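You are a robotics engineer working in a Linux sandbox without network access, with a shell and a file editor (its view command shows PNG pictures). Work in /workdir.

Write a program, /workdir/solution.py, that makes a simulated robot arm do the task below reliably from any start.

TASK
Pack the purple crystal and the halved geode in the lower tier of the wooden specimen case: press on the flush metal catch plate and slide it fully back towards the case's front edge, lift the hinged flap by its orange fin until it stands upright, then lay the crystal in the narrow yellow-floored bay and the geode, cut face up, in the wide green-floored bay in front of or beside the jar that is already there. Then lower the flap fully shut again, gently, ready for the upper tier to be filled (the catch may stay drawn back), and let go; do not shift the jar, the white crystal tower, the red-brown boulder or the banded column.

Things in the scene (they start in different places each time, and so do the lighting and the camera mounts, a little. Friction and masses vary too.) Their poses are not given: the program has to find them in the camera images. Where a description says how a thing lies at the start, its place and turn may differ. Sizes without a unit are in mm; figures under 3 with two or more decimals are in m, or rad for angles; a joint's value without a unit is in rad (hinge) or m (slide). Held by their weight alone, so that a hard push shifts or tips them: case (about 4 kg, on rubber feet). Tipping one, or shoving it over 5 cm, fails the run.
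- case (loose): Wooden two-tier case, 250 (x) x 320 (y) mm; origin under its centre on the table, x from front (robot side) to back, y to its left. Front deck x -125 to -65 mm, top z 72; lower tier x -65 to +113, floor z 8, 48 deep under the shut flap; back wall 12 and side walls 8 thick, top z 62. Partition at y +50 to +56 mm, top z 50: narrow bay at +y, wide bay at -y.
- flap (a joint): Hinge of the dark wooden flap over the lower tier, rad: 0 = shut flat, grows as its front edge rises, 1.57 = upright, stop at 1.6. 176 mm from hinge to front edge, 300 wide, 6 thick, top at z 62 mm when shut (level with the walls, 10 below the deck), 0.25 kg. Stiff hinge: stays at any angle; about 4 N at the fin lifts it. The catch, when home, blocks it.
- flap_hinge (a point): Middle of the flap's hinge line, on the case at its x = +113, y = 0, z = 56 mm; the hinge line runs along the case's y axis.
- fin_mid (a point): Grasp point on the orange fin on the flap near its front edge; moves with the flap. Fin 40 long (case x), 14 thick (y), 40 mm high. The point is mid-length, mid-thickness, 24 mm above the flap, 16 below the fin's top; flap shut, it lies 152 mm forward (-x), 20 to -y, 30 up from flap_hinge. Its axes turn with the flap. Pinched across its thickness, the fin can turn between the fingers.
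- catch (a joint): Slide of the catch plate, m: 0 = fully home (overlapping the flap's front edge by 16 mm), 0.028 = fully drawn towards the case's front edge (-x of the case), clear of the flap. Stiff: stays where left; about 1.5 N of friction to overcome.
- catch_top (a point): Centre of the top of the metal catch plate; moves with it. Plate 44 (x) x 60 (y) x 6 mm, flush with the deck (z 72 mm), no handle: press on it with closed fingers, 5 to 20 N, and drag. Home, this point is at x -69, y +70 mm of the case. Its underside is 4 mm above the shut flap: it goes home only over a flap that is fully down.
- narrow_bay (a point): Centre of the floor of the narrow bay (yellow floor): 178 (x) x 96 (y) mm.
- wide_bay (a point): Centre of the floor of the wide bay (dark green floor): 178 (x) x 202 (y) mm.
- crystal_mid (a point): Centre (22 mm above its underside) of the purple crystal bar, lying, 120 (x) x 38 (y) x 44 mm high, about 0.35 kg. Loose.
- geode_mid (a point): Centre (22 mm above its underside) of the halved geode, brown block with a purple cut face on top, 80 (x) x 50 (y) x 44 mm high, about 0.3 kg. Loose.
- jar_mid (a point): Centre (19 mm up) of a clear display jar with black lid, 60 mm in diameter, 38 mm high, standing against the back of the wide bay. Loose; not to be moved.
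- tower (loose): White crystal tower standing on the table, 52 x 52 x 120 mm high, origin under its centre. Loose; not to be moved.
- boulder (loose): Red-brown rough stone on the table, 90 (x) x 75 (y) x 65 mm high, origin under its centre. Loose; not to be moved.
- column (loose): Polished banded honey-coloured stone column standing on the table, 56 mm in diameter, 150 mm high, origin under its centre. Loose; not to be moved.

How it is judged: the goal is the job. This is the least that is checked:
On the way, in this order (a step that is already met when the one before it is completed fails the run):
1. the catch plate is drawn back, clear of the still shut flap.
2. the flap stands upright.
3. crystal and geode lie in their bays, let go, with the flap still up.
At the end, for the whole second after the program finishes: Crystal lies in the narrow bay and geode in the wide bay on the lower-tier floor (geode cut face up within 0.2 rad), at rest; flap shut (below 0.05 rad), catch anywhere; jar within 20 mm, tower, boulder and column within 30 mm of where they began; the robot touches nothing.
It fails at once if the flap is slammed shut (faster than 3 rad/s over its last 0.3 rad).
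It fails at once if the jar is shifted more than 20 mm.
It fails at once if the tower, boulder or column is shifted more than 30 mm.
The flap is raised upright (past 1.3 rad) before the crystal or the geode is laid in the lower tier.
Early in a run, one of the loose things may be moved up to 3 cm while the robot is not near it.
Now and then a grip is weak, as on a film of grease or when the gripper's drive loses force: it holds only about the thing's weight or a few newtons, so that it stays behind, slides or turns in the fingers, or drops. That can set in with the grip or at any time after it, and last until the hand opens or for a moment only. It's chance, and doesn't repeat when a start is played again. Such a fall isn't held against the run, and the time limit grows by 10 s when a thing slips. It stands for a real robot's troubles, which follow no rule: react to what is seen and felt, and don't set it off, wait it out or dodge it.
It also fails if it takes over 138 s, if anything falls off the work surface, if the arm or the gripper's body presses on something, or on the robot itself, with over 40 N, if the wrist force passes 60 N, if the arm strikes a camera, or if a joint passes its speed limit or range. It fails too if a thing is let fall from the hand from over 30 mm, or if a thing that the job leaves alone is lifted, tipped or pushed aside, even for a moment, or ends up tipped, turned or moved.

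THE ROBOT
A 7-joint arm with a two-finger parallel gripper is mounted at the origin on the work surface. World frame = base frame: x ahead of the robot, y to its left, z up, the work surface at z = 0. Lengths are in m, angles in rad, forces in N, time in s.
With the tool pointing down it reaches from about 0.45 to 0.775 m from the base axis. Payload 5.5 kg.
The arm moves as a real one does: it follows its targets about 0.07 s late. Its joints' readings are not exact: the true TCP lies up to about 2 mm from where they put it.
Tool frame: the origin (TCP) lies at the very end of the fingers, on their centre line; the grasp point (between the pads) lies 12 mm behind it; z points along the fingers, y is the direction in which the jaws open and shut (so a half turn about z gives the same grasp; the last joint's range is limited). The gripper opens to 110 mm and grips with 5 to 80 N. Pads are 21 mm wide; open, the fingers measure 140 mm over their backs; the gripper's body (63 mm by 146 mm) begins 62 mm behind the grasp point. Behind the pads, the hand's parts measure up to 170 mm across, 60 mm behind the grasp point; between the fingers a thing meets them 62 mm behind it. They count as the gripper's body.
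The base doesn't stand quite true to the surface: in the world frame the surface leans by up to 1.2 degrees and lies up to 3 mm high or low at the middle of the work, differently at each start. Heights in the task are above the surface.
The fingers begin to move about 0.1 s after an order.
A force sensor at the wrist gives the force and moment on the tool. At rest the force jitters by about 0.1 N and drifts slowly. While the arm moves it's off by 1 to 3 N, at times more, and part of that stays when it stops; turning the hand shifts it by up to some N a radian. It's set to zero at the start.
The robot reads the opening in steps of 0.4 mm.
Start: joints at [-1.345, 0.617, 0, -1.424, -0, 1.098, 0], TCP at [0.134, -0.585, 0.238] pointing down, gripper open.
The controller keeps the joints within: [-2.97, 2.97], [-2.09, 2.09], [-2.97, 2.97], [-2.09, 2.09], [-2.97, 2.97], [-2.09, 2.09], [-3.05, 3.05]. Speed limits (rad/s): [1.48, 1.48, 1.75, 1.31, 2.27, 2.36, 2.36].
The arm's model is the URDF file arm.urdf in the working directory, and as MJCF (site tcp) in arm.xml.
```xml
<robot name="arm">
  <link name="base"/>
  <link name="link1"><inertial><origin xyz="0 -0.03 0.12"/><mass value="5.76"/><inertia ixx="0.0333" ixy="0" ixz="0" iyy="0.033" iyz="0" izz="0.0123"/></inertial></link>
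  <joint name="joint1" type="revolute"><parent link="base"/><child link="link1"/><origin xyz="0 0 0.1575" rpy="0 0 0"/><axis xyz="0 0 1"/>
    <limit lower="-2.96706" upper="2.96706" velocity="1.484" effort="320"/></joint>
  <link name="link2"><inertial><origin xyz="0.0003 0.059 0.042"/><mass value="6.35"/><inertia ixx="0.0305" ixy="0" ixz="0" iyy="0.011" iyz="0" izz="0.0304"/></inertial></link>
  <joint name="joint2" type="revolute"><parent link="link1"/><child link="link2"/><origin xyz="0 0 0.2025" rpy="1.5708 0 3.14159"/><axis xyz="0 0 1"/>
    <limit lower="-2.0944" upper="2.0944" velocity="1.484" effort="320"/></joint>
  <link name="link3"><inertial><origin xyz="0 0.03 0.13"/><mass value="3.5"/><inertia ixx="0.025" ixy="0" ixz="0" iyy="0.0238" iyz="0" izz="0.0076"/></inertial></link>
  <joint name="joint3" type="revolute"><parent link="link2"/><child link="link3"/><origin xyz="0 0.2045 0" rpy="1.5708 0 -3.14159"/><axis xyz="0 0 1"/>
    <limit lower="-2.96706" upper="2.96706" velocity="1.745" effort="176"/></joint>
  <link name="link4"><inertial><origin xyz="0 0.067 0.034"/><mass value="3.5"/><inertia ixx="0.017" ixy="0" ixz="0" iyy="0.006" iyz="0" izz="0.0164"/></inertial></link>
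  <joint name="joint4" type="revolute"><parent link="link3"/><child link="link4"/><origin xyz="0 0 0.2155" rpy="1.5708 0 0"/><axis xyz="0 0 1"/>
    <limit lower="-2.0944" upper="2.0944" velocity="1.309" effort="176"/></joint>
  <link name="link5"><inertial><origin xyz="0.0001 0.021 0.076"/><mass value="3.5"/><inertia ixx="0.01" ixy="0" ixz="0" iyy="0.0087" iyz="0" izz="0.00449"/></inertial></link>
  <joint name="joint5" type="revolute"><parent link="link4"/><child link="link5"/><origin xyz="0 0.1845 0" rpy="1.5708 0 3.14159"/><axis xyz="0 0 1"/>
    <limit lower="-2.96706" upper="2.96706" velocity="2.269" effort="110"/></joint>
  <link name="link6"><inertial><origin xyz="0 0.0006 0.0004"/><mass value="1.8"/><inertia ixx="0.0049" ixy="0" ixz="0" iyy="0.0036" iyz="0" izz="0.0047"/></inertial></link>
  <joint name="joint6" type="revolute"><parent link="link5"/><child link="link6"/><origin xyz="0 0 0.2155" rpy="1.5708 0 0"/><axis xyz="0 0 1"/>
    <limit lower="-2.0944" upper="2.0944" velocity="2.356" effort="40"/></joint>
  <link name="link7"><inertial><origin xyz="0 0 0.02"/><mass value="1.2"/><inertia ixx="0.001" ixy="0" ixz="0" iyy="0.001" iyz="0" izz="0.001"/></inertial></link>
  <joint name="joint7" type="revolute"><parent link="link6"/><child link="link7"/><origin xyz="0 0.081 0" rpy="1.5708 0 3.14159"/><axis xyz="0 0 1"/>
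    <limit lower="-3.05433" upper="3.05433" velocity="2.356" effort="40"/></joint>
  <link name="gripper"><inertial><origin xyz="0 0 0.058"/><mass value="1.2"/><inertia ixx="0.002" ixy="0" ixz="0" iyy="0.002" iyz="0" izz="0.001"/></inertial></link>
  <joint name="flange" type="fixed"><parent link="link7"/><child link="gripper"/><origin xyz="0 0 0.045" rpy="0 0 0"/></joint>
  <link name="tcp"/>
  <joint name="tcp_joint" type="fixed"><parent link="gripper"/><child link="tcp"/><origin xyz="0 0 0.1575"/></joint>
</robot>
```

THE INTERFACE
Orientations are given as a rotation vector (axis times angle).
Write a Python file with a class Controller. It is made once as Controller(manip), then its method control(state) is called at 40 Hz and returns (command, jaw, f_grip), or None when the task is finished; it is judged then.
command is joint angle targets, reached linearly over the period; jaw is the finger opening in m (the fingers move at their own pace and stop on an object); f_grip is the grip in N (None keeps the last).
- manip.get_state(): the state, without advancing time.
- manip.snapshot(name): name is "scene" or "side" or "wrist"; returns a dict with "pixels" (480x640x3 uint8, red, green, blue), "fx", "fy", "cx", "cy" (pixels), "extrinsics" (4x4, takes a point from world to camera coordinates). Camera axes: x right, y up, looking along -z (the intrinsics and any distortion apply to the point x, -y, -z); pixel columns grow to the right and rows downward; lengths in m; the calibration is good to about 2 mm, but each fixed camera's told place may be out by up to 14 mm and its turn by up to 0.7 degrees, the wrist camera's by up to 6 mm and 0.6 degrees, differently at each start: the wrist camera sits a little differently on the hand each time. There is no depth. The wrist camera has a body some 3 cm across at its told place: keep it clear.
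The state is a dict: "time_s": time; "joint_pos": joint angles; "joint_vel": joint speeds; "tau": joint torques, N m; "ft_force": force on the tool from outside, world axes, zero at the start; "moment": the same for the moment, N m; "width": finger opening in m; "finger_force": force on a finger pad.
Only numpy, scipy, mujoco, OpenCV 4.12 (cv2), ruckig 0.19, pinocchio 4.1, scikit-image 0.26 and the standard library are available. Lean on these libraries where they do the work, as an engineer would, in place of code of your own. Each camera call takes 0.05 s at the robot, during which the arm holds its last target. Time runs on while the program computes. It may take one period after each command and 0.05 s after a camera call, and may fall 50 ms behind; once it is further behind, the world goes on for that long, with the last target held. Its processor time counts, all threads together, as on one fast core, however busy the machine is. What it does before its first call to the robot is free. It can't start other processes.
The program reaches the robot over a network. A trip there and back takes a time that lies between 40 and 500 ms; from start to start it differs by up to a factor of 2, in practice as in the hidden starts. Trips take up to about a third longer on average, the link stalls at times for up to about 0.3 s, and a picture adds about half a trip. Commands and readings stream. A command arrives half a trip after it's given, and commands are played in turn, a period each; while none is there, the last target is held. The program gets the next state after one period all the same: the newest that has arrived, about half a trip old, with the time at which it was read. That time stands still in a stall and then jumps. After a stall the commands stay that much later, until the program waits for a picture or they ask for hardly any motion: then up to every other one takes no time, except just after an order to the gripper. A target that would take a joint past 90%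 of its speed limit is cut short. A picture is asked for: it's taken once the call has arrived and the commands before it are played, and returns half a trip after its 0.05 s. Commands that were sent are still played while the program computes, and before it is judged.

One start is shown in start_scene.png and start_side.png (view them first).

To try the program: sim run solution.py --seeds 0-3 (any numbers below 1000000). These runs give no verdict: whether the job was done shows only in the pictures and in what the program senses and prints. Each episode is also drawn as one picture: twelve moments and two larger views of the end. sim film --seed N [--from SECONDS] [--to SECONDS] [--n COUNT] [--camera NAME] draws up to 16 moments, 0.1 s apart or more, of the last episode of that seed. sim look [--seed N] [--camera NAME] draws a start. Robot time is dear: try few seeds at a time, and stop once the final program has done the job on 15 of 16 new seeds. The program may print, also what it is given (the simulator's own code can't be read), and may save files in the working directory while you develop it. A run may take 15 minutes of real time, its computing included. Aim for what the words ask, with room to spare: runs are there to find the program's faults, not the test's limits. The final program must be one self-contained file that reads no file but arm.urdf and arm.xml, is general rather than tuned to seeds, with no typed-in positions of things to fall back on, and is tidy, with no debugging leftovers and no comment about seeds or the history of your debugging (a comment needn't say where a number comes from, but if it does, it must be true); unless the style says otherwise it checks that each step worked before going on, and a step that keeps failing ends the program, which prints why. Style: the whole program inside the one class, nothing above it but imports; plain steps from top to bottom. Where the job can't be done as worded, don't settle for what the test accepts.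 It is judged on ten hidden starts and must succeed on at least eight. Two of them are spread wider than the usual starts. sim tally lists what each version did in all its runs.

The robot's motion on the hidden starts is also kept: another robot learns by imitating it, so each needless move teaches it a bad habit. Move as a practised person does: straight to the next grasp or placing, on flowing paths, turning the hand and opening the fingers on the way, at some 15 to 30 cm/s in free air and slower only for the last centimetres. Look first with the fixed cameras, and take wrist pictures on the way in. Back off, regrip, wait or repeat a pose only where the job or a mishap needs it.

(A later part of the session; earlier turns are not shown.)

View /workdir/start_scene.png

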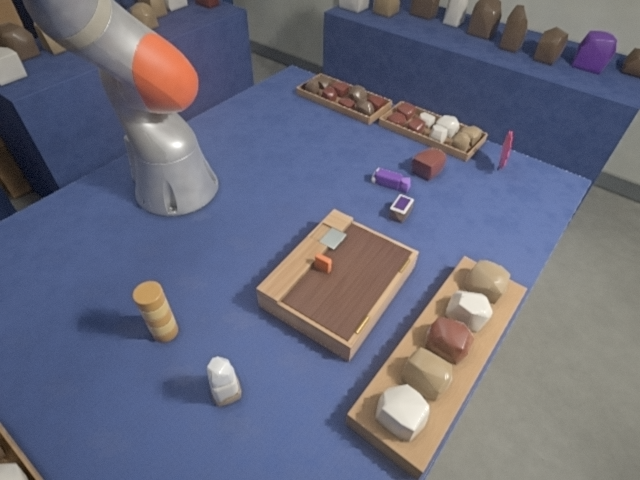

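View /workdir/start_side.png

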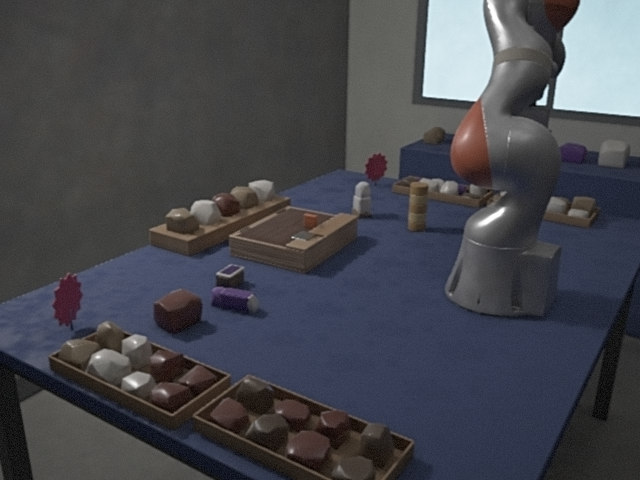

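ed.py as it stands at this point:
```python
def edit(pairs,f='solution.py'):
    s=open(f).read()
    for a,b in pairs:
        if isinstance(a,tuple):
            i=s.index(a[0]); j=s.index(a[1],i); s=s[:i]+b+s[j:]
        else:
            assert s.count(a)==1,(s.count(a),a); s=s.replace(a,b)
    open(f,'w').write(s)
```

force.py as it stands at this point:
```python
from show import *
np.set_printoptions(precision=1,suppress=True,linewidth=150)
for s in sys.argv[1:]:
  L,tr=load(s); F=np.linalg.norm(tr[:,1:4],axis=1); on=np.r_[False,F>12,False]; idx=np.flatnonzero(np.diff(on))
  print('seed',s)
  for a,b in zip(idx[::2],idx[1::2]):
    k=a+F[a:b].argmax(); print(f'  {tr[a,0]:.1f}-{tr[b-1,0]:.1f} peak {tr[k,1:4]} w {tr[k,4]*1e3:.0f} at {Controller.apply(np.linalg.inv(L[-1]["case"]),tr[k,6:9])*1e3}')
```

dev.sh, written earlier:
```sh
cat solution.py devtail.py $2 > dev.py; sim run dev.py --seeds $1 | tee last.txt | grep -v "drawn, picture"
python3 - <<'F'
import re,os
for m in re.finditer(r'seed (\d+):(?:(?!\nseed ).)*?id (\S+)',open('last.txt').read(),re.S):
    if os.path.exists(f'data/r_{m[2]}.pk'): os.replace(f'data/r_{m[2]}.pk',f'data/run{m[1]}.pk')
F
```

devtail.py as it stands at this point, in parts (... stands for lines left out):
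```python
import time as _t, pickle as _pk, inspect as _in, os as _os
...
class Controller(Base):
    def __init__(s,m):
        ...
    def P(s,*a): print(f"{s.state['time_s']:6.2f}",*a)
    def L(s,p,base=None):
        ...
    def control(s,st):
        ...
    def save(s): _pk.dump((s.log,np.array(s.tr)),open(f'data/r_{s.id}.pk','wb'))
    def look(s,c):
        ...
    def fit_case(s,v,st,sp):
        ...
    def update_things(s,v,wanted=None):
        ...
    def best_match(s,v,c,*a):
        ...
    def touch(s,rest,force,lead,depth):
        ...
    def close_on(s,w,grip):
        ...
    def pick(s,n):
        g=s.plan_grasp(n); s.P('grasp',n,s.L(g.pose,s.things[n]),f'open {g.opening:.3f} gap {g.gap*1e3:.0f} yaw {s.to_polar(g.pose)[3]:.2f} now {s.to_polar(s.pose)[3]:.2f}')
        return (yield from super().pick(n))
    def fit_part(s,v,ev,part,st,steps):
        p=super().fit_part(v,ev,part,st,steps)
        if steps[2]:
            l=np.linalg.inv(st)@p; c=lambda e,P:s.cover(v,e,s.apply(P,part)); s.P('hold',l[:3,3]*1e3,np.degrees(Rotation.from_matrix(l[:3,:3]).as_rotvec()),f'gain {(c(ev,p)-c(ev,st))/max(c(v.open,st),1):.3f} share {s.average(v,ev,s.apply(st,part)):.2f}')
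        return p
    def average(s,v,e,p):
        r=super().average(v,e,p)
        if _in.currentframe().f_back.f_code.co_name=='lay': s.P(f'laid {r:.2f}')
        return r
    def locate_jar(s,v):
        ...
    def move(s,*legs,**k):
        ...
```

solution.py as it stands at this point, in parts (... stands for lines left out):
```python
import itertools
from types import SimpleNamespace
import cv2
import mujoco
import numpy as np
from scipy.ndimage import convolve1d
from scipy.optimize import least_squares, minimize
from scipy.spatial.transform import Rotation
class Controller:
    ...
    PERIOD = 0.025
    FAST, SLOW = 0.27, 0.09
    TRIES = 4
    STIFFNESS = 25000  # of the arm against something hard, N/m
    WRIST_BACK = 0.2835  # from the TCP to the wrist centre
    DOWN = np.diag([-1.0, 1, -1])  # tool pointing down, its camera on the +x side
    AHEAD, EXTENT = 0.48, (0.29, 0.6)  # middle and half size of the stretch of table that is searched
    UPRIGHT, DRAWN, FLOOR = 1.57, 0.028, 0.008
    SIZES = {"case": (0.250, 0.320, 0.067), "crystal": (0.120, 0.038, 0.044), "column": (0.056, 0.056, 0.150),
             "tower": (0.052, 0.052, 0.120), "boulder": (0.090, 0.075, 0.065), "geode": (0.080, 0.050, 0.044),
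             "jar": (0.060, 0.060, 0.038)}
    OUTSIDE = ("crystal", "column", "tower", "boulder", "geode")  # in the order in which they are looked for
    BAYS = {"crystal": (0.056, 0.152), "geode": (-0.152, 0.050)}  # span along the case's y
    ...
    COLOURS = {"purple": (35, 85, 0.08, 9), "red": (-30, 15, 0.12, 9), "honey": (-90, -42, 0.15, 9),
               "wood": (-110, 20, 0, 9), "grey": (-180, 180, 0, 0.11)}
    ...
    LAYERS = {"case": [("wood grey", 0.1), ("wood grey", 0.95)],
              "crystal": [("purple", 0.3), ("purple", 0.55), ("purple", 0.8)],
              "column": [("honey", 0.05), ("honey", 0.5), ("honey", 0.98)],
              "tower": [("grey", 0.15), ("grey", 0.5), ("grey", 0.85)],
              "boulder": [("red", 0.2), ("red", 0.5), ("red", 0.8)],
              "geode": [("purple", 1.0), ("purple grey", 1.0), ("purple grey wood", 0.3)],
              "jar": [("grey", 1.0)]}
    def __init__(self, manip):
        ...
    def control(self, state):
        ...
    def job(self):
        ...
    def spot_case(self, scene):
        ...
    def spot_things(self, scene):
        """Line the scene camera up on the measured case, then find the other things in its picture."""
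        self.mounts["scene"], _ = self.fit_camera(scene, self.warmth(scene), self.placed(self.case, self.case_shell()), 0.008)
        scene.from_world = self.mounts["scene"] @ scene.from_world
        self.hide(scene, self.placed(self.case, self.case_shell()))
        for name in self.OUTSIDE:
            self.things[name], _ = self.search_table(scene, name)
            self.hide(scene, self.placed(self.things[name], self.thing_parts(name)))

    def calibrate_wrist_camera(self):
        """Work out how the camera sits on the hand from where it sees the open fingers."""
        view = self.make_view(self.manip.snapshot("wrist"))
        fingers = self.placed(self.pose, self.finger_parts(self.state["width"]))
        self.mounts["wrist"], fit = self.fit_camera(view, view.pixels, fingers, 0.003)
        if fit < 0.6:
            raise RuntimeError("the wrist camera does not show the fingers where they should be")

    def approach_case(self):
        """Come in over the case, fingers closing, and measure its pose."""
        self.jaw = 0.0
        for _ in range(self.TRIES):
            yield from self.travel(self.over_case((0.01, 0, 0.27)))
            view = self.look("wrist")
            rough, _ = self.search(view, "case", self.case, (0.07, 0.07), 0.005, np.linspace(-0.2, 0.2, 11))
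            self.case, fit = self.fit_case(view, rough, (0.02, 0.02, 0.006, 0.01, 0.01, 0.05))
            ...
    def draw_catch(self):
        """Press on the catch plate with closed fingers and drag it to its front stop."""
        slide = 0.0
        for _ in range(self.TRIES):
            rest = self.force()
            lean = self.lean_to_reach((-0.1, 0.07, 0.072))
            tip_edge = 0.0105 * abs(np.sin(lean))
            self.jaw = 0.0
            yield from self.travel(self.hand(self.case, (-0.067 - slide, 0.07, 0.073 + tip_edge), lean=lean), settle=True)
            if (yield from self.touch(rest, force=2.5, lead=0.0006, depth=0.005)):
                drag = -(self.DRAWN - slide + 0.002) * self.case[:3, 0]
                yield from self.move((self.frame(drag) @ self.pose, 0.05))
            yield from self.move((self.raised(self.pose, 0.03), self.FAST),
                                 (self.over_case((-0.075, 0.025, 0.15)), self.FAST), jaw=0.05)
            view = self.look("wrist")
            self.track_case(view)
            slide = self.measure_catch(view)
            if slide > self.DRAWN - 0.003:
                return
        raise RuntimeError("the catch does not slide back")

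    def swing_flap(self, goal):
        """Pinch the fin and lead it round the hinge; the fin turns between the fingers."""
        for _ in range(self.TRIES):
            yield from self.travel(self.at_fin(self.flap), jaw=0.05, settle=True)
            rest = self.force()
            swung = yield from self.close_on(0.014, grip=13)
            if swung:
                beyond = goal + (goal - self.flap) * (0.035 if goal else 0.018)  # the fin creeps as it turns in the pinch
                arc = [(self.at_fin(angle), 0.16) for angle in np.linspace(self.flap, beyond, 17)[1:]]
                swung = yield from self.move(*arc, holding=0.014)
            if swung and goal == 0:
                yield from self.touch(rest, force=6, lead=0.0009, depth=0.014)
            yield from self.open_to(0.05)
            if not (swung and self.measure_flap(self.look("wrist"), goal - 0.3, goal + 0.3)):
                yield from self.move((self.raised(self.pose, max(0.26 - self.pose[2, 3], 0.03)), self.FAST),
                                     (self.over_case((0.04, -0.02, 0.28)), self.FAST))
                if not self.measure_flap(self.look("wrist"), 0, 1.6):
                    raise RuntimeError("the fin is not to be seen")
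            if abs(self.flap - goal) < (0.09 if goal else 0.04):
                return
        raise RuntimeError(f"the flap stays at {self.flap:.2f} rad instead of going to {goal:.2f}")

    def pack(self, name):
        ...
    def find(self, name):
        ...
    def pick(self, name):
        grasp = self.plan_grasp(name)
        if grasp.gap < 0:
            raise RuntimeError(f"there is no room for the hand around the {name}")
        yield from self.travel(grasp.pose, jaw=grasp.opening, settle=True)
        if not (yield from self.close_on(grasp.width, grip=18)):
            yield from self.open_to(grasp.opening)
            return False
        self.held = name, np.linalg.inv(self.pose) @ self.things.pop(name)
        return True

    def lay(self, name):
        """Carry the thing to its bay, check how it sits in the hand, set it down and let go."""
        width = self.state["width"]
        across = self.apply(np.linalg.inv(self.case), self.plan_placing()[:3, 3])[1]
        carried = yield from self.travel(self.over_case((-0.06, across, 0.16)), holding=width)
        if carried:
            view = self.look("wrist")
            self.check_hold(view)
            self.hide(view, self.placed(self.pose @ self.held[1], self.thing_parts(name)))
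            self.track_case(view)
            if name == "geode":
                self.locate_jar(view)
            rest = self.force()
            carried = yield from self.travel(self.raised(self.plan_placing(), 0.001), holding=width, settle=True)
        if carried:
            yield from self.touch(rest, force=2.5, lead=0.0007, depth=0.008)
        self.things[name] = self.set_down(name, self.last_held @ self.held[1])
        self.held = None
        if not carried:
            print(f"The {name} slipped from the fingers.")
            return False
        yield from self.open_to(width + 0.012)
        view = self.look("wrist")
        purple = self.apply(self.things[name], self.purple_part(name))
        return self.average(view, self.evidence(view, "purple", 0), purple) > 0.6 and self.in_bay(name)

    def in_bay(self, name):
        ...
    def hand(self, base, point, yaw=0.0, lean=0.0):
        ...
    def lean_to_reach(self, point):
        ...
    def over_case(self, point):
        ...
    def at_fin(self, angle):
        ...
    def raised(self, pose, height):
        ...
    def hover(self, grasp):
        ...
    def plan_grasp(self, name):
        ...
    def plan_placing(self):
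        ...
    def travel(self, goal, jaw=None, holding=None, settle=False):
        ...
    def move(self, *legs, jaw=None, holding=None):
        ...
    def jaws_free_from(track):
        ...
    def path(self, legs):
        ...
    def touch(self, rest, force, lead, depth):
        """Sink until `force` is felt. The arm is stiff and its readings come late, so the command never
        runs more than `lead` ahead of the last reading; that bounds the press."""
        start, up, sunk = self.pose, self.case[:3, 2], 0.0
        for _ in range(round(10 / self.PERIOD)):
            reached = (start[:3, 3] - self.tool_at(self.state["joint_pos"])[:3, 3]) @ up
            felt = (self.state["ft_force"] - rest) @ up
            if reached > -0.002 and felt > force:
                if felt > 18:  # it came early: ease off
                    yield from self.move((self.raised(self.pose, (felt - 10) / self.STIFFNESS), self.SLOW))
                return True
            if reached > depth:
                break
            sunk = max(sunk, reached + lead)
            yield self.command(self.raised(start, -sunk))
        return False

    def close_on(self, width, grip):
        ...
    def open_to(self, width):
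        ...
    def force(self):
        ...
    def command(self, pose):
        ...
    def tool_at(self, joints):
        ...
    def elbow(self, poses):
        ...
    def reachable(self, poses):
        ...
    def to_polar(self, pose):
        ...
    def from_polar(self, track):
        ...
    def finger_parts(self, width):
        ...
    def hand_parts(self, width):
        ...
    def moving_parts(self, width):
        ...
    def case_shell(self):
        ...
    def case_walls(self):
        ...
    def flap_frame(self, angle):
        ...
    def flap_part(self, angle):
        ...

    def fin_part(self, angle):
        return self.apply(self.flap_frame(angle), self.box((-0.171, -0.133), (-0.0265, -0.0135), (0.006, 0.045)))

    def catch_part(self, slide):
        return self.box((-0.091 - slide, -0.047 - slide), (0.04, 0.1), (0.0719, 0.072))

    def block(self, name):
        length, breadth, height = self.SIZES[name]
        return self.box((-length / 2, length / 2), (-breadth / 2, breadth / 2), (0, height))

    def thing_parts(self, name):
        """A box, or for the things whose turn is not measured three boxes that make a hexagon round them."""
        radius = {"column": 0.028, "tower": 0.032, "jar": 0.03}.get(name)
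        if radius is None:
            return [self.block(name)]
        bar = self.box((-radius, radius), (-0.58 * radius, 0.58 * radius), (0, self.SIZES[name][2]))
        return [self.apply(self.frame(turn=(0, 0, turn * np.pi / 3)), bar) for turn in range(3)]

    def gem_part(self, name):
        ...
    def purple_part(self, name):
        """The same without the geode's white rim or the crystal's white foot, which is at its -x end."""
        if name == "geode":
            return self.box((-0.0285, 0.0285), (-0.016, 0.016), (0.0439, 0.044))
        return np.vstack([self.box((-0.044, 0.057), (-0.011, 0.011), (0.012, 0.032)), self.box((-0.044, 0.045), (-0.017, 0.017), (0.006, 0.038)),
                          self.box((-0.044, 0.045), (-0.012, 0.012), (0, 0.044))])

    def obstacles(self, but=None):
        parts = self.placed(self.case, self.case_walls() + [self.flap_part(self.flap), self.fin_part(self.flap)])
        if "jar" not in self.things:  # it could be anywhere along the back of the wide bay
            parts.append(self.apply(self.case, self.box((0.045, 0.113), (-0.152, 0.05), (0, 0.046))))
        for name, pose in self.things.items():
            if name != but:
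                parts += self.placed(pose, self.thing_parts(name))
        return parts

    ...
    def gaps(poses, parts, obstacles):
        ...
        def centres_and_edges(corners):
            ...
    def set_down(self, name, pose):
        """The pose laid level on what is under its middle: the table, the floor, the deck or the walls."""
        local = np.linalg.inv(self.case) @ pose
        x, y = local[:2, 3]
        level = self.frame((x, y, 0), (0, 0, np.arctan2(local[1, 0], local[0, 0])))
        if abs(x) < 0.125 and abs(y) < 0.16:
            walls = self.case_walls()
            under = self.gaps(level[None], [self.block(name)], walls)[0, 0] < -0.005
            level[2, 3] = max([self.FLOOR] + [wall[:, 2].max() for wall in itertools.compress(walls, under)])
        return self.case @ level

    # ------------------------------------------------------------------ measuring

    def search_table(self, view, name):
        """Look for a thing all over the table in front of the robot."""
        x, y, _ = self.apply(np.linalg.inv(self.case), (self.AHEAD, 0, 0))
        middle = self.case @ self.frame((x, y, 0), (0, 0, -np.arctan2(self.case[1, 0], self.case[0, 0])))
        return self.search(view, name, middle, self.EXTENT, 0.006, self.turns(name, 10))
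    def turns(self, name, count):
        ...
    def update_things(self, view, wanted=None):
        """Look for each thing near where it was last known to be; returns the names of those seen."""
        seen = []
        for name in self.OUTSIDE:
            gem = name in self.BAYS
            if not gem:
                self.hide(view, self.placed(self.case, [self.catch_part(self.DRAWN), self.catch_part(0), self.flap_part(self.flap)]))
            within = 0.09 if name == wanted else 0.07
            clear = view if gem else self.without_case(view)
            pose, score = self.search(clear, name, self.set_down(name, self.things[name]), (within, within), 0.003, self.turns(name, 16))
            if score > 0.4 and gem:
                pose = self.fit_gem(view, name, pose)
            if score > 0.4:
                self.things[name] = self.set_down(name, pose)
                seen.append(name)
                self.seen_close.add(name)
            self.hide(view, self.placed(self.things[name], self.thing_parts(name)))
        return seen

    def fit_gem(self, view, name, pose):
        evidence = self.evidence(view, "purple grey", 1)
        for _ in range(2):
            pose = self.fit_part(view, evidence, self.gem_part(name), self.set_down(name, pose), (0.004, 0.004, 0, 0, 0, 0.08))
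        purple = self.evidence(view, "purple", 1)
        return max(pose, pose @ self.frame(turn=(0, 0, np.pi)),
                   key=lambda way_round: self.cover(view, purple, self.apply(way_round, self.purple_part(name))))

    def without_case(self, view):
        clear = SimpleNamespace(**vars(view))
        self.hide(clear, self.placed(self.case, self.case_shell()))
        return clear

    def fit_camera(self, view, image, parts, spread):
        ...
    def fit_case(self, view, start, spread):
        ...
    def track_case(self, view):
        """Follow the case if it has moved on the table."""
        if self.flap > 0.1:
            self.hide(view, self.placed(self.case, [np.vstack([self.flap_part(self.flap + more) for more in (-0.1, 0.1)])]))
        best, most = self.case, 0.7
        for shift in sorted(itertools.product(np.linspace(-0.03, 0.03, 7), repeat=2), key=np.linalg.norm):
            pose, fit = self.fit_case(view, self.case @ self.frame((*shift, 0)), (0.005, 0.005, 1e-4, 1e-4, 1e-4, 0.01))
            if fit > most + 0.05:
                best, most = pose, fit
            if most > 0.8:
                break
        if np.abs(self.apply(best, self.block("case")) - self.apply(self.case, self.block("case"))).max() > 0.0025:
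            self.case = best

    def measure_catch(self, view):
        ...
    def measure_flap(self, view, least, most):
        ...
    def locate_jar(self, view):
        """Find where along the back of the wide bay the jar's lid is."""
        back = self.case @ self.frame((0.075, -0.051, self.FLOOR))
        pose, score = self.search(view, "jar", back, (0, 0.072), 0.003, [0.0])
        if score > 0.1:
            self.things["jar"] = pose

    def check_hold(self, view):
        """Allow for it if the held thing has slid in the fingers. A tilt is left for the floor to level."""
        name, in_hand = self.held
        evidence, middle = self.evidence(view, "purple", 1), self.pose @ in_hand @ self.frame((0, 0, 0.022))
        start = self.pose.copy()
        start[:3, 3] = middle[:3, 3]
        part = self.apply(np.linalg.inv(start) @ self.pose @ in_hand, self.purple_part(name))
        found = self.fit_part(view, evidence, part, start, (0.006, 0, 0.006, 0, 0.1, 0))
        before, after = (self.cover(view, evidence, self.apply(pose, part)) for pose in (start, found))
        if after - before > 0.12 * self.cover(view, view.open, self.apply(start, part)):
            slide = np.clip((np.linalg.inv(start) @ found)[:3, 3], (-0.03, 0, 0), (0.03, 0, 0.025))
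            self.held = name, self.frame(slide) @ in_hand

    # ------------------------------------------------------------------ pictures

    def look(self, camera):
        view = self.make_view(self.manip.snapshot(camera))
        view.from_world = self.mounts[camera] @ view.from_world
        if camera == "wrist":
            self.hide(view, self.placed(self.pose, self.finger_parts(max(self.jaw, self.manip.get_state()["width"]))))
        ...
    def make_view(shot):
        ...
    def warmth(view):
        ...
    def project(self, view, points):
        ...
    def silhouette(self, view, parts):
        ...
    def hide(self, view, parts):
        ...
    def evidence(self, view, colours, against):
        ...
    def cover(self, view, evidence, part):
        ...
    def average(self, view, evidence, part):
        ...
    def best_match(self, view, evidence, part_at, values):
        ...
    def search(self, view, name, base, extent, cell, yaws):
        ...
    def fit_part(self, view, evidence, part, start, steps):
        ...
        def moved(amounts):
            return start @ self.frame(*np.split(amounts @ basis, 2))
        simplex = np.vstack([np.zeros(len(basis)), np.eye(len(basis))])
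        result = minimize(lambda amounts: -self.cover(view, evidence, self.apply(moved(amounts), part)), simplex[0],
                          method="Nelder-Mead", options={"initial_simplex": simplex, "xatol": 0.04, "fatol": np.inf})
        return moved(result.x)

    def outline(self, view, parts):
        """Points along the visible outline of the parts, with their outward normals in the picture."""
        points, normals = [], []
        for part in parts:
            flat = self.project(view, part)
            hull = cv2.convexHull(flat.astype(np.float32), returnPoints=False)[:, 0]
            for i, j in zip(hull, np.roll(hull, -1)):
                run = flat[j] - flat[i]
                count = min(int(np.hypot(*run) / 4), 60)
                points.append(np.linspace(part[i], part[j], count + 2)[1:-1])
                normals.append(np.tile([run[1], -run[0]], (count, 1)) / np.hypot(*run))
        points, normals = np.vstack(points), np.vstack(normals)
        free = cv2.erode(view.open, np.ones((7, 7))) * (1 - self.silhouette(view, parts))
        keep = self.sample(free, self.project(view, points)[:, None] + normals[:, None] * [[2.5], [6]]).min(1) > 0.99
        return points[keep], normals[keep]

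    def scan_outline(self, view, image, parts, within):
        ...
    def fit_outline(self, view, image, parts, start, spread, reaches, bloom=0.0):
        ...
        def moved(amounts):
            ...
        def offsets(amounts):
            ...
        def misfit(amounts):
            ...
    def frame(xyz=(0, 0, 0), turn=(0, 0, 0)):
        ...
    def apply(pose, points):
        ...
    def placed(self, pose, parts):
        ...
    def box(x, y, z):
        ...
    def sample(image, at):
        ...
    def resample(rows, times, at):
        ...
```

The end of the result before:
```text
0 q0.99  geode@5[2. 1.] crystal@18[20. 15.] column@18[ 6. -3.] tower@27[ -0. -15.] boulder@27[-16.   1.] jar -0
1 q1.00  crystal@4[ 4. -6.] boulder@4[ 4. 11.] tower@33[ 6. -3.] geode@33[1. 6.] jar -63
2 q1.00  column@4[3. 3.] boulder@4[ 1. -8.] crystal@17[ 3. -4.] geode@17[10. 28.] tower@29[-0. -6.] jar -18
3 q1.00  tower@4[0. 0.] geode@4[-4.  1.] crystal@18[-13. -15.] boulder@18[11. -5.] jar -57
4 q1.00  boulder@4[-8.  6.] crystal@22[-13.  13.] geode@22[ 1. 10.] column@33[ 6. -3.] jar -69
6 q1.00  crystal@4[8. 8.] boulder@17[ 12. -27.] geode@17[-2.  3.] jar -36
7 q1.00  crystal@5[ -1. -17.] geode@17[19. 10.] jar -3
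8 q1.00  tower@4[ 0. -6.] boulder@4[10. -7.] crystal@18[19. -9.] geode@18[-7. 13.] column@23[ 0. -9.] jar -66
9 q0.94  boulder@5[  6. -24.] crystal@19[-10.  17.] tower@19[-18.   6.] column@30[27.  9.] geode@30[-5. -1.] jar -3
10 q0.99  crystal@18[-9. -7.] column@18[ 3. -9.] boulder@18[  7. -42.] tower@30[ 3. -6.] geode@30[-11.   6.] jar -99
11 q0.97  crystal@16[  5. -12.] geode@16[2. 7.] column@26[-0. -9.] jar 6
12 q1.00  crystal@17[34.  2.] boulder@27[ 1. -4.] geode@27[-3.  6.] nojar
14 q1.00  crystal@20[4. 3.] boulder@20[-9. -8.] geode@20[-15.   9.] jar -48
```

```bash
cd /workdir; cat > e5.py <<'E'
from ed import edit
edit([
('''            yield from self.travel(self.at_fin(self.flap), jaw=0.05, settle=True)
            rest = self.force()
''','''            rest = self.force()
            yield from self.travel(self.at_fin(self.flap), jaw=0.05, settle=True)
'''),
("        if grasp.gap < 0:\n","        if self.gaps(grasp.pose[None], self.hand_parts(grasp.opening), self.obstacles(but=name, doubt=0)).min() < 0:\n"),
('''            raise RuntimeError(f"there is no room for the hand around the {name}")
''','''            raise RuntimeError(f"there is no room for the hand around the {name}")
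'''),
("def obstacles(self, but=None):\n","def obstacles(self, but=None, doubt=0.015):\n        \"\"\"Everything as boxes; things not yet measured from close by are taken `doubt` wider all round.\"\"\"\n"),
("parts += self.placed(pose, self.thing_parts(name))","parts += self.placed(pose, self.thing_parts(name, 0 if name in self.seen_close else doubt))"),
('''    def block(self, name):
        length, breadth, height = self.SIZES[name]
        return self.box((-length / 2, length / 2), (-breadth / 2, breadth / 2), (0, height))
''','''    def block(self, name, margin=0.0):
        x, y = np.array(self.SIZES[name][:2]) / 2 + margin
        return self.box((-x, x), (-y, y), (0, self.SIZES[name][2]))
'''),
("def thing_parts(self, name):","def thing_parts(self, name, margin=0.0):"),
("            return [self.block(name)]\n","            return [self.block(name, margin)]\n        radius += margin\n"),
('''            self.things["jar"] = pose
''','''            self.things["jar"] = pose
            self.seen_close.add("jar")
'''),
(('''        """The pose laid level''','''    # ------------------------------------------------------------------ measuring'''),'''        """The pose laid level at the mean height of what is under its two halves: table, floor, deck or wall."""
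        local = np.linalg.inv(self.case) @ pose
        level = self.frame((*local[:2, 3], 0), (0, 0, np.arctan2(local[1, 0], local[0, 0])))
        halves = [np.clip(self.block(name), (low, -1, 0), (high, 1, 1)) for low, high in ((-1, 0), (0, 1))]
        walls = self.case_walls()
        tops = np.array([wall[:, 2].max() for wall in walls])
        ground = self.FLOOR if abs(local[0, 3]) < 0.125 and abs(local[1, 3]) < 0.16 else 0
        level[2, 3] = np.where(self.gaps(level[None], halves, walls)[0] < -0.006, tops, ground).max(1).mean()
        return self.case @ level

'''),
(('''        seen = []
''','''    def fit_gem'''),'''        seen = []
        for name in self.OUTSIDE:
            if name in self.BAYS and (name == wanted or not self.in_bay(name)):
                pose, score = self.search_near(view, name, 0.09)
                pose = self.fit_gem(view, name, pose) if score > 0.35 else None
            elif name not in self.BAYS:
                pose, score = self.search_near(self.without_case(view), name, 0.06)
            else:
                score = 0
            if score > 0.35:
                self.things[name] = self.set_down(name, pose) if name in self.BAYS else pose
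                seen.append(name)
            self.hide(view, self.placed(self.things[name], self.thing_parts(name)))
        self.seen_close.update(seen)
        return seen

    def search_near(self, view, name, within):
        return self.search(view, name, self.things[name], (within, within), 0.003, self.turns(name, 16))

'''),
("self.hide(clear, self.placed(self.case, self.case_shell()))","self.hide(clear, self.placed(self.case, self.case_shell() + [self.flap_part(self.flap)]))"),
])
E
python3 e5.py; sed -i "s/gap {g.gap\*1e3:.0f}/gap {g.gap*1e3:.0f}/" devtail.py; cat >> devtail.py <<'E'
    def open_to(s,w):
        s.save(); yield from super().open_to(w)
E
bash dev.sh 5,10,12,13,15,16 && python3 force.py 5 10 12 13 15 16
```

```text
seed 5: ran (50.85 s, 0.61 s of it while the program computed)
  peaks (forces smoothed over 0.04 s; joint_speed as a share of its limit): {'wrist_N': 28.2, 'joint_speed': 0.69}
  printed:
    id 0.43673
      4.93 case [ 8.1  8.3 -0.5] y-0.5 q1.00 world [548.6  97.8  -0.5] [ 1.  -0.1 -4. ]
      4.93 seen boulder[  6. -36.]
      8.73 touch True sunk 1.7 F[-1.  -0.1  4.9] dt 1.5
     10.54 case [-0.7 -0.9  0. ] y0.1 q1.00 
     10.54 match 0.029 0.96
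     13.01 close True 14.0 ff13.0 F[ 0.2 -3.4  0.5]
     15.21 match 1.570 13.02
     19.14 seen crystal[ 14.9 -18.5]
     19.14 grasp crystal [ 0.  0. 12.] y-180.0 open 0.064 gap 108 yaw 1.08 now 1.14
     22.07 close True 37.9 ff18.1 F[-1.8  3.3  1.5]
     25.14 hold [ 2.3 -0.  -0.1] [ 0.   4.7 -0. ] gain 0.037 share 0.83
     25.14 case [-1.1 -0.5  0. ] y-0.0 q1.00 
     28.52 touch True sunk 2.1 F[-0.6  0.1  5.5] dt 1.4
     28.77 laid 0.89
     31.39 seen column[ 24. -42.] geode[0.3 9.2]
     31.39 grasp geode [-0.  0. 12.] y-180.0 open 0.076 gap 52 yaw 0.33 now 0.39
     34.30 close True 49.8 ff18.0 F[ 0.3 -0.8  0.6]
     36.52 hold [1. 0. 1.] [ 0.  -0.2 -0. ] gain 0.029 share 0.93
     36.52 case [-0.2 -0.3 -0. ] y0.0 q1.00 
     36.52 jar [ 75. -66.   8.] y0.0
     39.90 touch True sunk 1.9 F[0.1 0.1 5.8] dt 1.5
     40.12 laid 0.97
     44.10 close True 14.4 ff12.3 F[-0.  15.6 -1.5]
     47.53 touch True sunk 2.1 F[-3.  -9.3 11.5] dt 1.5
     47.77 match 0.000 10.38
    Done: crystal and geode packed, flap shut.
seed 10: ran (47.48 s, 0.74 s of it while the program computed)
  peaks (forces smoothed over 0.04 s; joint_speed as a share of its limit): {'wrist_N': 22.85, 'joint_speed': 0.69}
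  printed:
    id 0.46986
      4.43 case [  4.  -14.9  -0.3] y0.6 q1.00 world [552.2  -5.3  -0.3] [ 0.2  0.8 -6.2]
      4.43 seen
      7.98 touch True sunk 1.2 F[-0.4 -0.2  2.9] dt 1.2
      9.76 case [-0.1 -0.2  0.1] y0.0 q1.00 
      9.76 match 0.028 0.99
     12.02 close True 14.0 ff12.9 F[ 0.7  3.9 -0. ]
     14.22 match 1.580 5.59
     17.90 seen crystal[-9.2 -8.2] column[  6. -18.] boulder[ 18.6 -47.6]
     17.90 grasp crystal [ 0.  0. 12.] y180.0 open 0.064 gap 50 yaw 0.54 now 0.80
     20.65 close True 37.9 ff18.0 F[ 0.5 -0.7  0.8]
     23.19 hold [ 1.9  0.  -3.1] [-0.   7.2 -0. ] gain 0.032 share 0.86
     23.19 case [-0.6 -0.2  0. ] y0.0 q1.00 
     26.67 touch True sunk 2.7 F[ 0.3 -0.5  2.7] dt 1.6
     26.88 laid 0.81
     30.26 seen tower[ 3. -6.] geode[-11.4   4.9]
     30.26 grasp geode [ 0. -0. 12.] y90.0 open 0.106 gap 32 yaw -0.03 now 0.02
     32.97 close True 80.0 ff18.1 F[-3.9 -5.1 -0.1]
     35.38 hold [14.6  0.  29.1] [ 0.  -1.9  0. ] gain 0.100 share 0.65
     35.38 case [ 0.3  0.1 -0. ] y0.1 q1.00 
     35.38 jar [ 75. -99.   8.] y0.0
     37.58 touch True sunk 0.0 F[-4.7 -0.8 17.9] dt 0.3
     37.81 laid 0.75
     41.58 close True 14.0 ff13.0 F[-0.2 -0.7  1. ]
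     44.37 touch True sunk 1.3 F[-0.1 -1.8  9.7] dt 0.8
     44.58 match 0.000 9.35
    Done: crystal and geode packed, flap shut.
seed 12: ran (44.33 s, 0.58 s of it while the program computed)
  peaks (forces smoothed over 0.04 s; joint_speed as a share of its limit): {'wrist_N': 29.3, 'joint_speed': 0.67}
  printed:
    id 0.42721
      4.31 case [-14.6   6.3   0. ] y1.1 q1.00 world [466.3  58.    0. ] [-0.5 -0.6 -5.8]
      4.31 seen
      7.80 touch True sunk 1.9 F[-0.5 -0.2  3.1] dt 1.3
      9.60 case [-0.1 -1.5  0. ] y-0.1 q1.00 
      9.60 match 0.028 0.93
     11.80 close True 14.0 ff13.0 F[-0.2 -7.9  1.2]
     13.98 match 1.570 12.78
     16.83 seen crystal[35.   2.2]
     16.83 grasp crystal [-0.  0. 12.] y-0.0 open 0.064 gap 38 yaw 0.34 now 0.29
     19.38 close True 38.3 ff18.0 F[0.2 1.2 0.7]
     22.14 hold [ 0.4  0.  -9.1] [-0.  10.6  0. ] gain 0.046 share 0.85
     22.14 case [-0.7 -0.7  0. ] y-0.1 q1.00 
     24.89 touch True sunk 2.0 F[-0.6  0.7  4.1] dt 1.0
     25.11 laid 0.92
     27.17 seen boulder[-1.8 -2.4] geode[-4.2  4.6]
     27.17 grasp geode [-8. -0. 12.] y-0.0 open 0.076 gap 18 yaw -1.59 now -1.53
     29.77 close True 49.8 ff18.0 F[-5.  -2.1  1.2]
     32.05 hold [1.8 0.  2.1] [ 0.  -0.9  0. ] gain 0.054 share 0.89
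     32.05 case [ 0.5 -0.6  0. ] y-0.0 q1.00 
     32.05 jar None
     34.46 touch True sunk 1.2 F[-0.7  0.1  8. ] dt 0.7
     34.68 laid 0.95
     38.35 close True 14.7 ff13.4 F[ 1.2 20.4 -2.3]
     41.42 touch True sunk 1.9 F[ -1.9 -10.3  10.9] dt 1.1
     41.64 match 0.000 10.16
    Done: crystal and geode packed, flap shut.
seed 13: ran (47.88 s, 0.69 s of it while the program computed)
  peaks (forces smoothed over 0.04 s; joint_speed as a share of its limit): {'wrist_N': 36.56, 'joint_speed': 0.68}
  printed:
    id 0.41522
      4.18 case [ 6.7 -3.  -0.7] y-0.9 q1.00 world [506.5  36.6  -0.7] [ 0.2  0.8 -4.4]
      4.18 seen crystal[-1.   3.1]
      7.28 touch True sunk 1.7 F[-0.6 -0.2  3.7] dt 1.1
      9.07 case [ 0.1 -0.7 -0. ] y0.0 q1.00 
      9.07 match 0.028 0.96
     11.14 close True 14.0 ff12.9 F[ -0.5 -15.1   0.9]
     13.36 match 1.570 12.81
     16.31 seen crystal[-0.  -3.8] column[ 6. -3.]
     16.31 grasp crystal [ 0.  0. 12.] y180.0 open 0.064 gap 87 yaw 1.49 now 1.52
     18.93 close True 37.9 ff18.0 F[ 0.8 -0.1  0. ]
     21.26 hold [ 2.  -0.   3.5] [-0.   3.6  0. ] gain 0.034 share 0.86
     21.26 case [-0.4 -0.6  0. ] y-0.0 q1.00 
     23.91 touch True sunk -1.2 F[-5.5 -3.6 35.1] dt 0.8
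     24.13 laid 0.90
     26.38 seen tower[-6.  3.] boulder[12.8 13. ] geode[ 12.6 -10.8]
     26.38 grasp geode [ 0.  0. 12.] y-90.0 open 0.106 gap 42 yaw -0.75 now -0.59
     28.92 close True 80.0 ff18.0 F[-0.2 -0.5  0.6]
     29.83 LOST [-24.3 286.7  39.6] y174.3
    The geode slipped from the fingers.
     30.77 seen tower[0. 0.] geode[-0.1 -1. ]
     30.77 grasp geode [ 0.  0. 12.] y-90.0 open 0.106 gap 40 yaw -0.74 now -0.74
     33.29 close True 80.0 ff18.0 F[ 0.4 -0.2 -0.1]
     35.23 hold [ 0.4 -0.   1.2] [-0.  -0.5 -0. ] gain 0.009 share 0.95
     35.23 case [ 0.5 -0.3  0. ] y0.1 q1.00 
     35.23 jar [75.  6.  8.] y0.0
     37.84 touch True sunk 1.8 F[-1.9 -0.9 10.2] dt 0.9
     38.09 laid 0.97
     41.66 close True 14.4 ff10.9 F[ 0.7  7.9 -1.8]
     44.97 touch True sunk 2.5 F[-2.  -8.7 10.3] dt 1.4
     45.18 match 0.000 8.07
    Done: crystal and geode packed, flap shut.
seed 15: ran (47.65 s, 0.47 s of it while the program computed)
  peaks (forces smoothed over 0.04 s; joint_speed as a share of its limit): {'wrist_N': 26.18, 'joint_speed': 0.69}
  printed:
    id 0.45028
      4.28 case [ 1.1 -1.6 -4. ] y-1.2 q1.00 world [570.9 -11.8  -4. ] [ 0.8 -0.  -8.1]
      4.28 seen tower[ 6. 12.]
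      7.73 touch True sunk 1.6 F[-1.6 -0.2  7.5] dt 1.3
      9.55 case [ 0.  -1.3  0. ] y-0.0 q1.00 
      9.55 match 0.028 0.96
     11.90 close True 14.0 ff13.1 F[ -3.8 -18.8   1.3]
     14.12 match 1.570 10.62
     17.62 seen crystal[ -9.6 -22.8] geode[-5.8 -0.7]
     17.62 grasp crystal [ 0.  0. 12.] y-0.0 open 0.064 gap 87 yaw -0.31 now -0.69
     20.29 close True 37.9 ff18.2 F[-0.2  2.9  0.7]
     21.93 hold [ 1.   0.  -9.3] [-0.  10.8  0. ] gain 0.054 share 0.85
     21.93 case [-0.6 -0.8  0. ] y-0.0 q1.00 
     24.59 touch True sunk 1.1 F[-0.7 -0.5  2.9] dt 0.8
     24.80 laid 0.91
     27.95 seen geode[1.3 4.3]
     27.95 grasp geode [-0.  0. 12.] y180.0 open 0.076 gap 112 yaw -0.76 now -0.77
     30.70 close True 49.8 ff18.0 F[-0.8 -3.1  0.6]
     34.24 hold [1.4 0.  0.7] [0.  0.2 0. ] gain 0.035 share 0.93
     34.24 case [ 0.7 -0.2 -0. ] y0.0 q1.00 
     34.24 jar [  75. -117.    8.] y0.0
     37.27 touch True sunk 1.7 F[-0.4 -0.5  2.9] dt 1.2
     37.48 laid 0.98
     41.29 close True 14.4 ff12.0 F[ 1.1 10.2 -1.3]
     44.54 touch True sunk 2.3 F[-1.8 -7.1  7.3] dt 1.3
     44.78 match 0.000 10.35
    Done: crystal and geode packed, flap shut.
seed 16: ran (47.7 s, 0.61 s of it while the program computed)
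  peaks (forces smoothed over 0.04 s; joint_speed as a share of its limit): {'wrist_N': 19.23, 'joint_speed': 0.69}
  printed:
    id 0.45683
      4.10 case [-2.6 -5.1  3. ] y0.7 q1.00 world [ 567.1 -104.9    3. ] [-0.6  0.4 -2.8]
      4.10 seen geode[ 0.3 -0.8]
      7.86 touch True sunk 1.8 F[-0.5  0.   3.1] dt 1.4
      9.64 case [ 0.3 -0.4 -0. ] y-0.0 q1.00 
      9.64 match 0.028 0.97
     12.19 close True 14.0 ff12.9 F[0.7 5.6 0.5]
     14.38 match 1.570 12.13
     17.97 seen crystal[ 5.3 33.1] tower[6. 3.]
     17.97 grasp crystal [ 0.  0. 12.] y-0.0 open 0.064 gap 52 yaw -0.56 now -0.89
     20.82 close True 37.9 ff18.0 F[ 0.5 -0.6  0.1]
     22.86 hold [  0.1  -0.  -10.6] [-0.  13.1 -0. ] gain 0.050 share 0.85
     22.86 case [-0.2 -0.3  0. ] y-0.0 q1.00 
     26.09 touch True sunk 1.8 F[-2.8 -0.6 11.2] dt 1.3
     26.32 laid 0.93
     29.25 seen geode[ 2.9 -2.7]
     29.25 grasp geode [-0.  0. 12.] y-180.0 open 0.076 gap 15 yaw 0.52 now 0.51
     32.07 close True 49.8 ff18.0 F[-0.2 -0.1  0.5]
     33.86 hold [2.3 0.  1.3] [-0. -0. -0.] gain 0.053 share 0.89
     33.86 case [ 0.8  0.1 -0. ] y0.0 q1.00 
     33.86 jar [  75. -111.    8.] y0.0
     36.73 touch True sunk 1.2 F[-0.6 -0.2  4.8] dt 1.0
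     36.93 laid 0.93
     40.88 close True 14.0 ff12.9 F[ 0.4 10.3  0.9]
     44.27 touch True sunk 2.0 F[-0.5 -0.5  7.1] dt 1.4
     44.50 match 0.000 8.92
    Done: crystal and geode packed, flap shut.
6 run
seed 5
  9.1-10.3 peak [14.5 -8.  14.5] w 0 at [-92.1  69.9  71.7]
  44.1-44.1 peak [-0.  15.6 -1.5] w 14 at [142.9 -20.  196. ]
  47.5-47.8 peak [ -5.2 -10.4  17.3] w 14 at [-39.7 -20.6  68.2]
seed 10
  8.1-9.4 peak [-1.4 -1.5 16.7] w 0 at [-66.8  70.   72.1]
  26.8-26.9 peak [-3.  -1.6 12. ] w 38 at [ 12.  104.   18.6]
  37.6-37.8 peak [-3.6 -0.8 20. ] w 80 at [ -2.1 -51.   21.3]
seed 12
  7.9-8.9 peak [10.1 -4.1 11.7] w 0 at [-92.5  70.   72.5]
  9.0-9.1 peak [ 9.1 -1.   9.9] w 0 at [-95.9  70.3  72.6]
  38.4-38.4 peak [ 1.2 20.4 -2.3] w 15 at [142.9 -20.  196. ]
  41.4-41.6 peak [ -5.4 -10.9  26.3] w 14 at [-39.9 -20.6  68.2]
seed 13
  7.5-8.6 peak [-0.8 -2.3 20.1] w 0 at [-66.7  70.   71.7]
  11.1-11.1 peak [ -0.5 -15.1   0.9] w 14 at [-39.  -20.1  74. ]
  22.7-22.7 peak [ 8.5  0.3 -8.7] w 38 at [-10.4 104.7 133. ]
  23.5-24.1 peak [-8.2 -3.9 36.4] w 38 at [ 10.  104.   23.6]
  37.9-38.1 peak [-4.5 -1.  22.1] w 80 at [ -1.9 -51.   19.7]
  45.0-45.2 peak [-5.3 -9.2 26.2] w 14 at [-39.6 -20.5  67.6]
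seed 15
  8.1-8.9 peak [-2.  -1.3 18. ] w 0 at [-66.7  70.   71.8]
  9.1-9.1 peak [ 7.9 -2.1  9.3] w 0 at [-95.9  70.1  71.9]
  11.9-11.9 peak [ -3.8 -18.8   1.3] w 14 at [-39.  -20.1  74. ]
  37.3-37.5 peak [-4.2 -0.1 17.1] w 50 at [  0.1 -51.   19.8]
  44.8-44.8 peak [-3.1 -7.1 10.7] w 14 at [-39.6 -20.5  68.2]
seed 16
  8.4-9.1 peak [-1.   0.3 18. ] w 0 at [-66.7  70.   71.6]
  26.1-26.3 peak [-3.6  0.2 13.7] w 38 at [  9.9 104.   19.6]
```

```bash
cd /workdir; python3 show.py 10 30 39
```

View /workdir/m0.png

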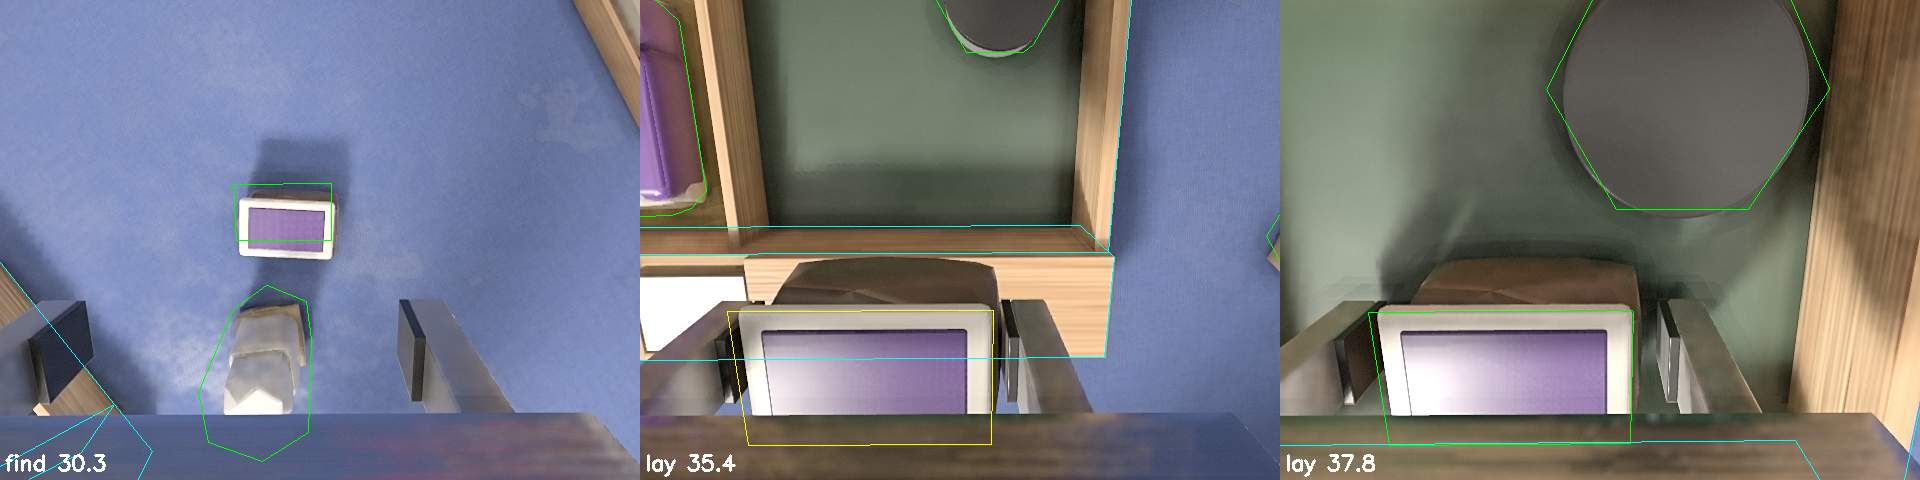

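```bash
cd /workdir; cat > e6.py <<'E'
from ed import edit
edit([
("        if np.abs(self.apply(best, self.block(\"case\")) - self.apply(self.case, self.block(\"case\"))).max() > 0.0025:\n            self.case = best\n","        self.case = best\n"),
("self.without_case(view), name, 0.06)","self.without_case(view), name, 0.07)"),
(('''    def check_hold''','''    # ------------------------------------------------------------------ pictures'''),'''    def check_hold(self, view):
        """Allow for it if the held thing has slid down the fingers, and return by how much."""
        name, in_hand = self.held
        evidence, purple = self.evidence(view, "purple", 1), self.apply(self.pose @ in_hand, self.purple_part(name))
        slides = np.arange(0, 0.025, 0.002)
        covers = np.array([self.cover(view, evidence, purple + slide * self.pose[:3, 2]) for slide in slides])
        if covers.max() - covers[0] < 0.08 * self.cover(view, view.open, purple):
            return 0.0
        self.held = name, self.frame((0, 0, slides[covers.argmax()])) @ in_hand
        return slides[covers.argmax()]

'''),
("            self.check_hold(view)\n","            slid = self.check_hold(view)\n"),
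("lead=0.0007, depth=0.008)","lead=0.0012 if slid else 0.0007, depth=0.008 + slid)"),
("round(10 / self.PERIOD)","round(15 / self.PERIOD)"),
("purple) > 0.6 and","purple) > 0.5 and"),
(('''        evidence = self.evidence(view, "purple grey", 1)
        for _ in range(2):''','''        purple = self.evidence'''),'''        """Refine the place and turn of the crystal or the geode, and settle which way round it lies."""
        def moved(steps):
            return pose @ self.frame((*0.004 * steps[:2], 0), (0, 0, 0.08 * steps[2]))
        evidence, part = self.evidence(view, "purple grey", 1), self.gem_part(name)
        options = {"initial_simplex": np.vstack([np.zeros(3), np.eye(3)]), "xatol": 0.04, "fatol": np.inf}
        for _ in range(2):
            pose = self.set_down(name, pose)
            pose = moved(minimize(lambda steps: -self.cover(view, evidence, self.apply(moved(steps), part)),
                                  np.zeros(3), method="Nelder-Mead", options=options).x)
'''),
(('''    def fit_part''','''    def outline'''),''),
])
edit([(("    def fit_part(s","    def average"),'''    def check_hold(s,v):
        n,h=s.held; ev=s.evidence(v,'purple',1); p=s.apply(s.pose@h,s.purple_part(n)); c=np.array([s.cover(v,ev,p+k*s.pose[:3,2]) for k in np.arange(0,.025,.002)])
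        r=super().check_hold(v); s.P('hold',r,f'best {c.argmax()*2} gain {(c.max()-c[0])/s.cover(v,v.open,p):.3f}'); return r
''')],'devtail.py')
E
python3 e6.py; cat > mis1.py <<'E'

Dev=Controller
class Controller(Dev):
    # staged: short drag, fin let go mid-swing (both ways), crystal set down across the partition, geode set on the deck
    done=set()
    def once(s,k):
        if k in s.done: return False
        s.done.add(k); return True
    def move(s,*legs,**k):
        if len(legs)==1 and legs[0][1]==0.05 and s.once('drag'):
            p=legs[0][0].copy(); p[:3,3]=(p[:3,3]+s.pose[:3,3])/2; legs=((p,.05),)
        if len(legs)==16 and s.once(('fin',s.flap>1)):
            yield from super().move(*legs[:7],**k); yield from s.open_to(.04); return False
        return (yield from super().move(*legs,**k))
    def lay(s,n):
        if not s.once(n): return (yield from super().lay(n))
        w=s.state['width']
        T=s.case@(s.frame((0,.02,.053),(0,0,1.2)) if n=='crystal' else s.frame((-.095,-.08,.075),(0,0,1.3)))
        ps=[T@s.frame(turn=(0,0,a))@np.linalg.inv(s.held[1]) for a in(0,np.pi)]; p=min(ps,key=lambda p:abs(s.to_polar(p)[3]))
        yield from s.travel(p,holding=w,settle=True); yield from s.open_to(w+.012); yield from s.open_to(w+.012)
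        s.things[n]=s.set_down(n,s.frame((.02,.02,0))@s.pose@s.held[1]); s.held=None
        yield from s.move((s.raised(s.pose,.06),.2))
        return False
E
bash dev.sh 17,20 mis1.py
```

```text
seed 17: ran (75.96 s, 0.65 s of it while the program computed)
  peaks (forces smoothed over 0.04 s; joint_speed as a share of its limit): {'wrist_N': 21.85, 'joint_speed': 0.69}
  printed:
    id 0.42266
      4.71 case [-0.5 -6.3  0. ] y1.0 q1.00 world [599.1 -16.2   0. ] [ 0.7 -0.2 -2.4]
      4.71 seen crystal[-4.  -1.7]
      8.75 touch True sunk 1.7 F[-0.7  0.1  3.9] dt 1.7
     10.28 case [-0.2 -0.3  0. ] y0.0 q1.00 
     10.28 match 0.016 0.97
     13.57 touch True sunk 1.7 F[-1.  -0.1  4.1] dt 1.7
     15.04 case [-0.1  0.   0. ] y0.0 q1.00 
     15.04 match 0.028 1.00
     17.68 close True 14.0 ff13.0 F[-0.4  3.6  0.4]
     20.07 match 0.700 13.36
     22.70 close True 14.0 ff13.0 F[-0.2  2.1  0.6]
     24.21 match 1.560 12.42
     27.25 seen crystal[0.2 0.1] boulder[ 9.7 -7.1]
     27.25 grasp crystal [-0.  0. 12.] y-180.0 open 0.064 gap 57 yaw 0.69 now 0.72
     30.39 close True 38.3 ff18.0 F[ 0.2 -4.9 -0.3]
     34.96 seen crystal[-31.4 -54.1]
     34.96 grasp crystal [ 0. -0. 12.] y180.0 open 0.052 gap 13 yaw 1.30 now 1.13
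     38.05 close True 38.3 ff17.7 F[ 0.3 -1.1  0.9]
     39.80 hold 0.0 best 0 gain 0.000
     39.80 case [-0.4 -0.1  0. ] y-0.0 q1.00 
     43.07 touch True sunk 1.7 F[0.3 0.2 2.5] dt 1.2
     43.25 laid 0.93
     46.04 seen geode[10.5 18.2]
     46.04 grasp geode [ 0.  0. 12.] y-0.0 open 0.076 gap 93 yaw -1.32 now -1.29
     49.23 close True 50.2 ff17.9 F[0.9 0.8 1. ]
     54.23 seen geode[-20.  -20.7]
     54.23 grasp geode [-0.  0. 22.] y-0.0 open 0.076 gap 22 yaw 1.45 now 1.40
     57.27 close True 49.8 ff18.0 F[ 1.4 -0.2  0.2]
     58.52 hold 0.0 best 0 gain 0.000
     58.52 case [0.9 0.3 0. ] y0.0 q1.00 
     58.52 jar [ 75. -66.   8.] y-0.0
     61.54 touch True sunk 1.5 F[ 0.4 -0.4  2.9] dt 1.0
     61.76 laid 0.96
     65.86 close True 14.0 ff13.0 F[-0.   2.9  0.6]
     68.18 match 0.880 13.65
     70.75 close True 14.0 ff13.0 F[-0.3 -0.8  0.2]
     72.57 touch True sunk 0.7 F[ 0.6 -0.1  6. ] dt 0.6
     72.80 match 0.000 10.33
    Done: crystal and geode packed, flap shut.
seed 20: ran (31.27 s, 0.55 s of it while the program computed)
  peaks (forces smoothed over 0.04 s; joint_speed as a share of its limit): {'wrist_N': 17.13, 'joint_speed': 0.64}
  printed:
    id 0.46474
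      4.37 case [3.6 1.8 2.9] y0.0 q1.00 world [583.6 -98.2   2.9] [-0.5 -0.5  0. ]
      4.37 seen column[ 9. -9.]
      8.97 touch True sunk 2.1 F[-1.2  0.4  6. ] dt 2.1
     10.47 case [ 0.1 -1.3 -0. ] y0.0 q1.00 
     10.47 match 0.015 0.97
     14.38 touch True sunk 2.1 F[-0.5  0.3  3.7] dt 2.2
     15.88 case [-0. -0. -0.] y-0.0 q1.00 
     15.88 match 0.028 0.96
     18.59 close True 14.0 ff14.8 F[ 1.  15.9  0.8]
     20.98 match 0.690 13.14
     23.79 close True 14.0 ff13.0 F[-1.   2.7 -0. ]
     25.30 match 1.580 10.29
     28.79 seen crystal[-14.6  -8.2]
     28.79 grasp crystal [-0.  0. 12.] y-0.0 open 0.064 gap 72 yaw 1.59 now 1.36
    Stopped: there is no clear way for the hand
2 run
```

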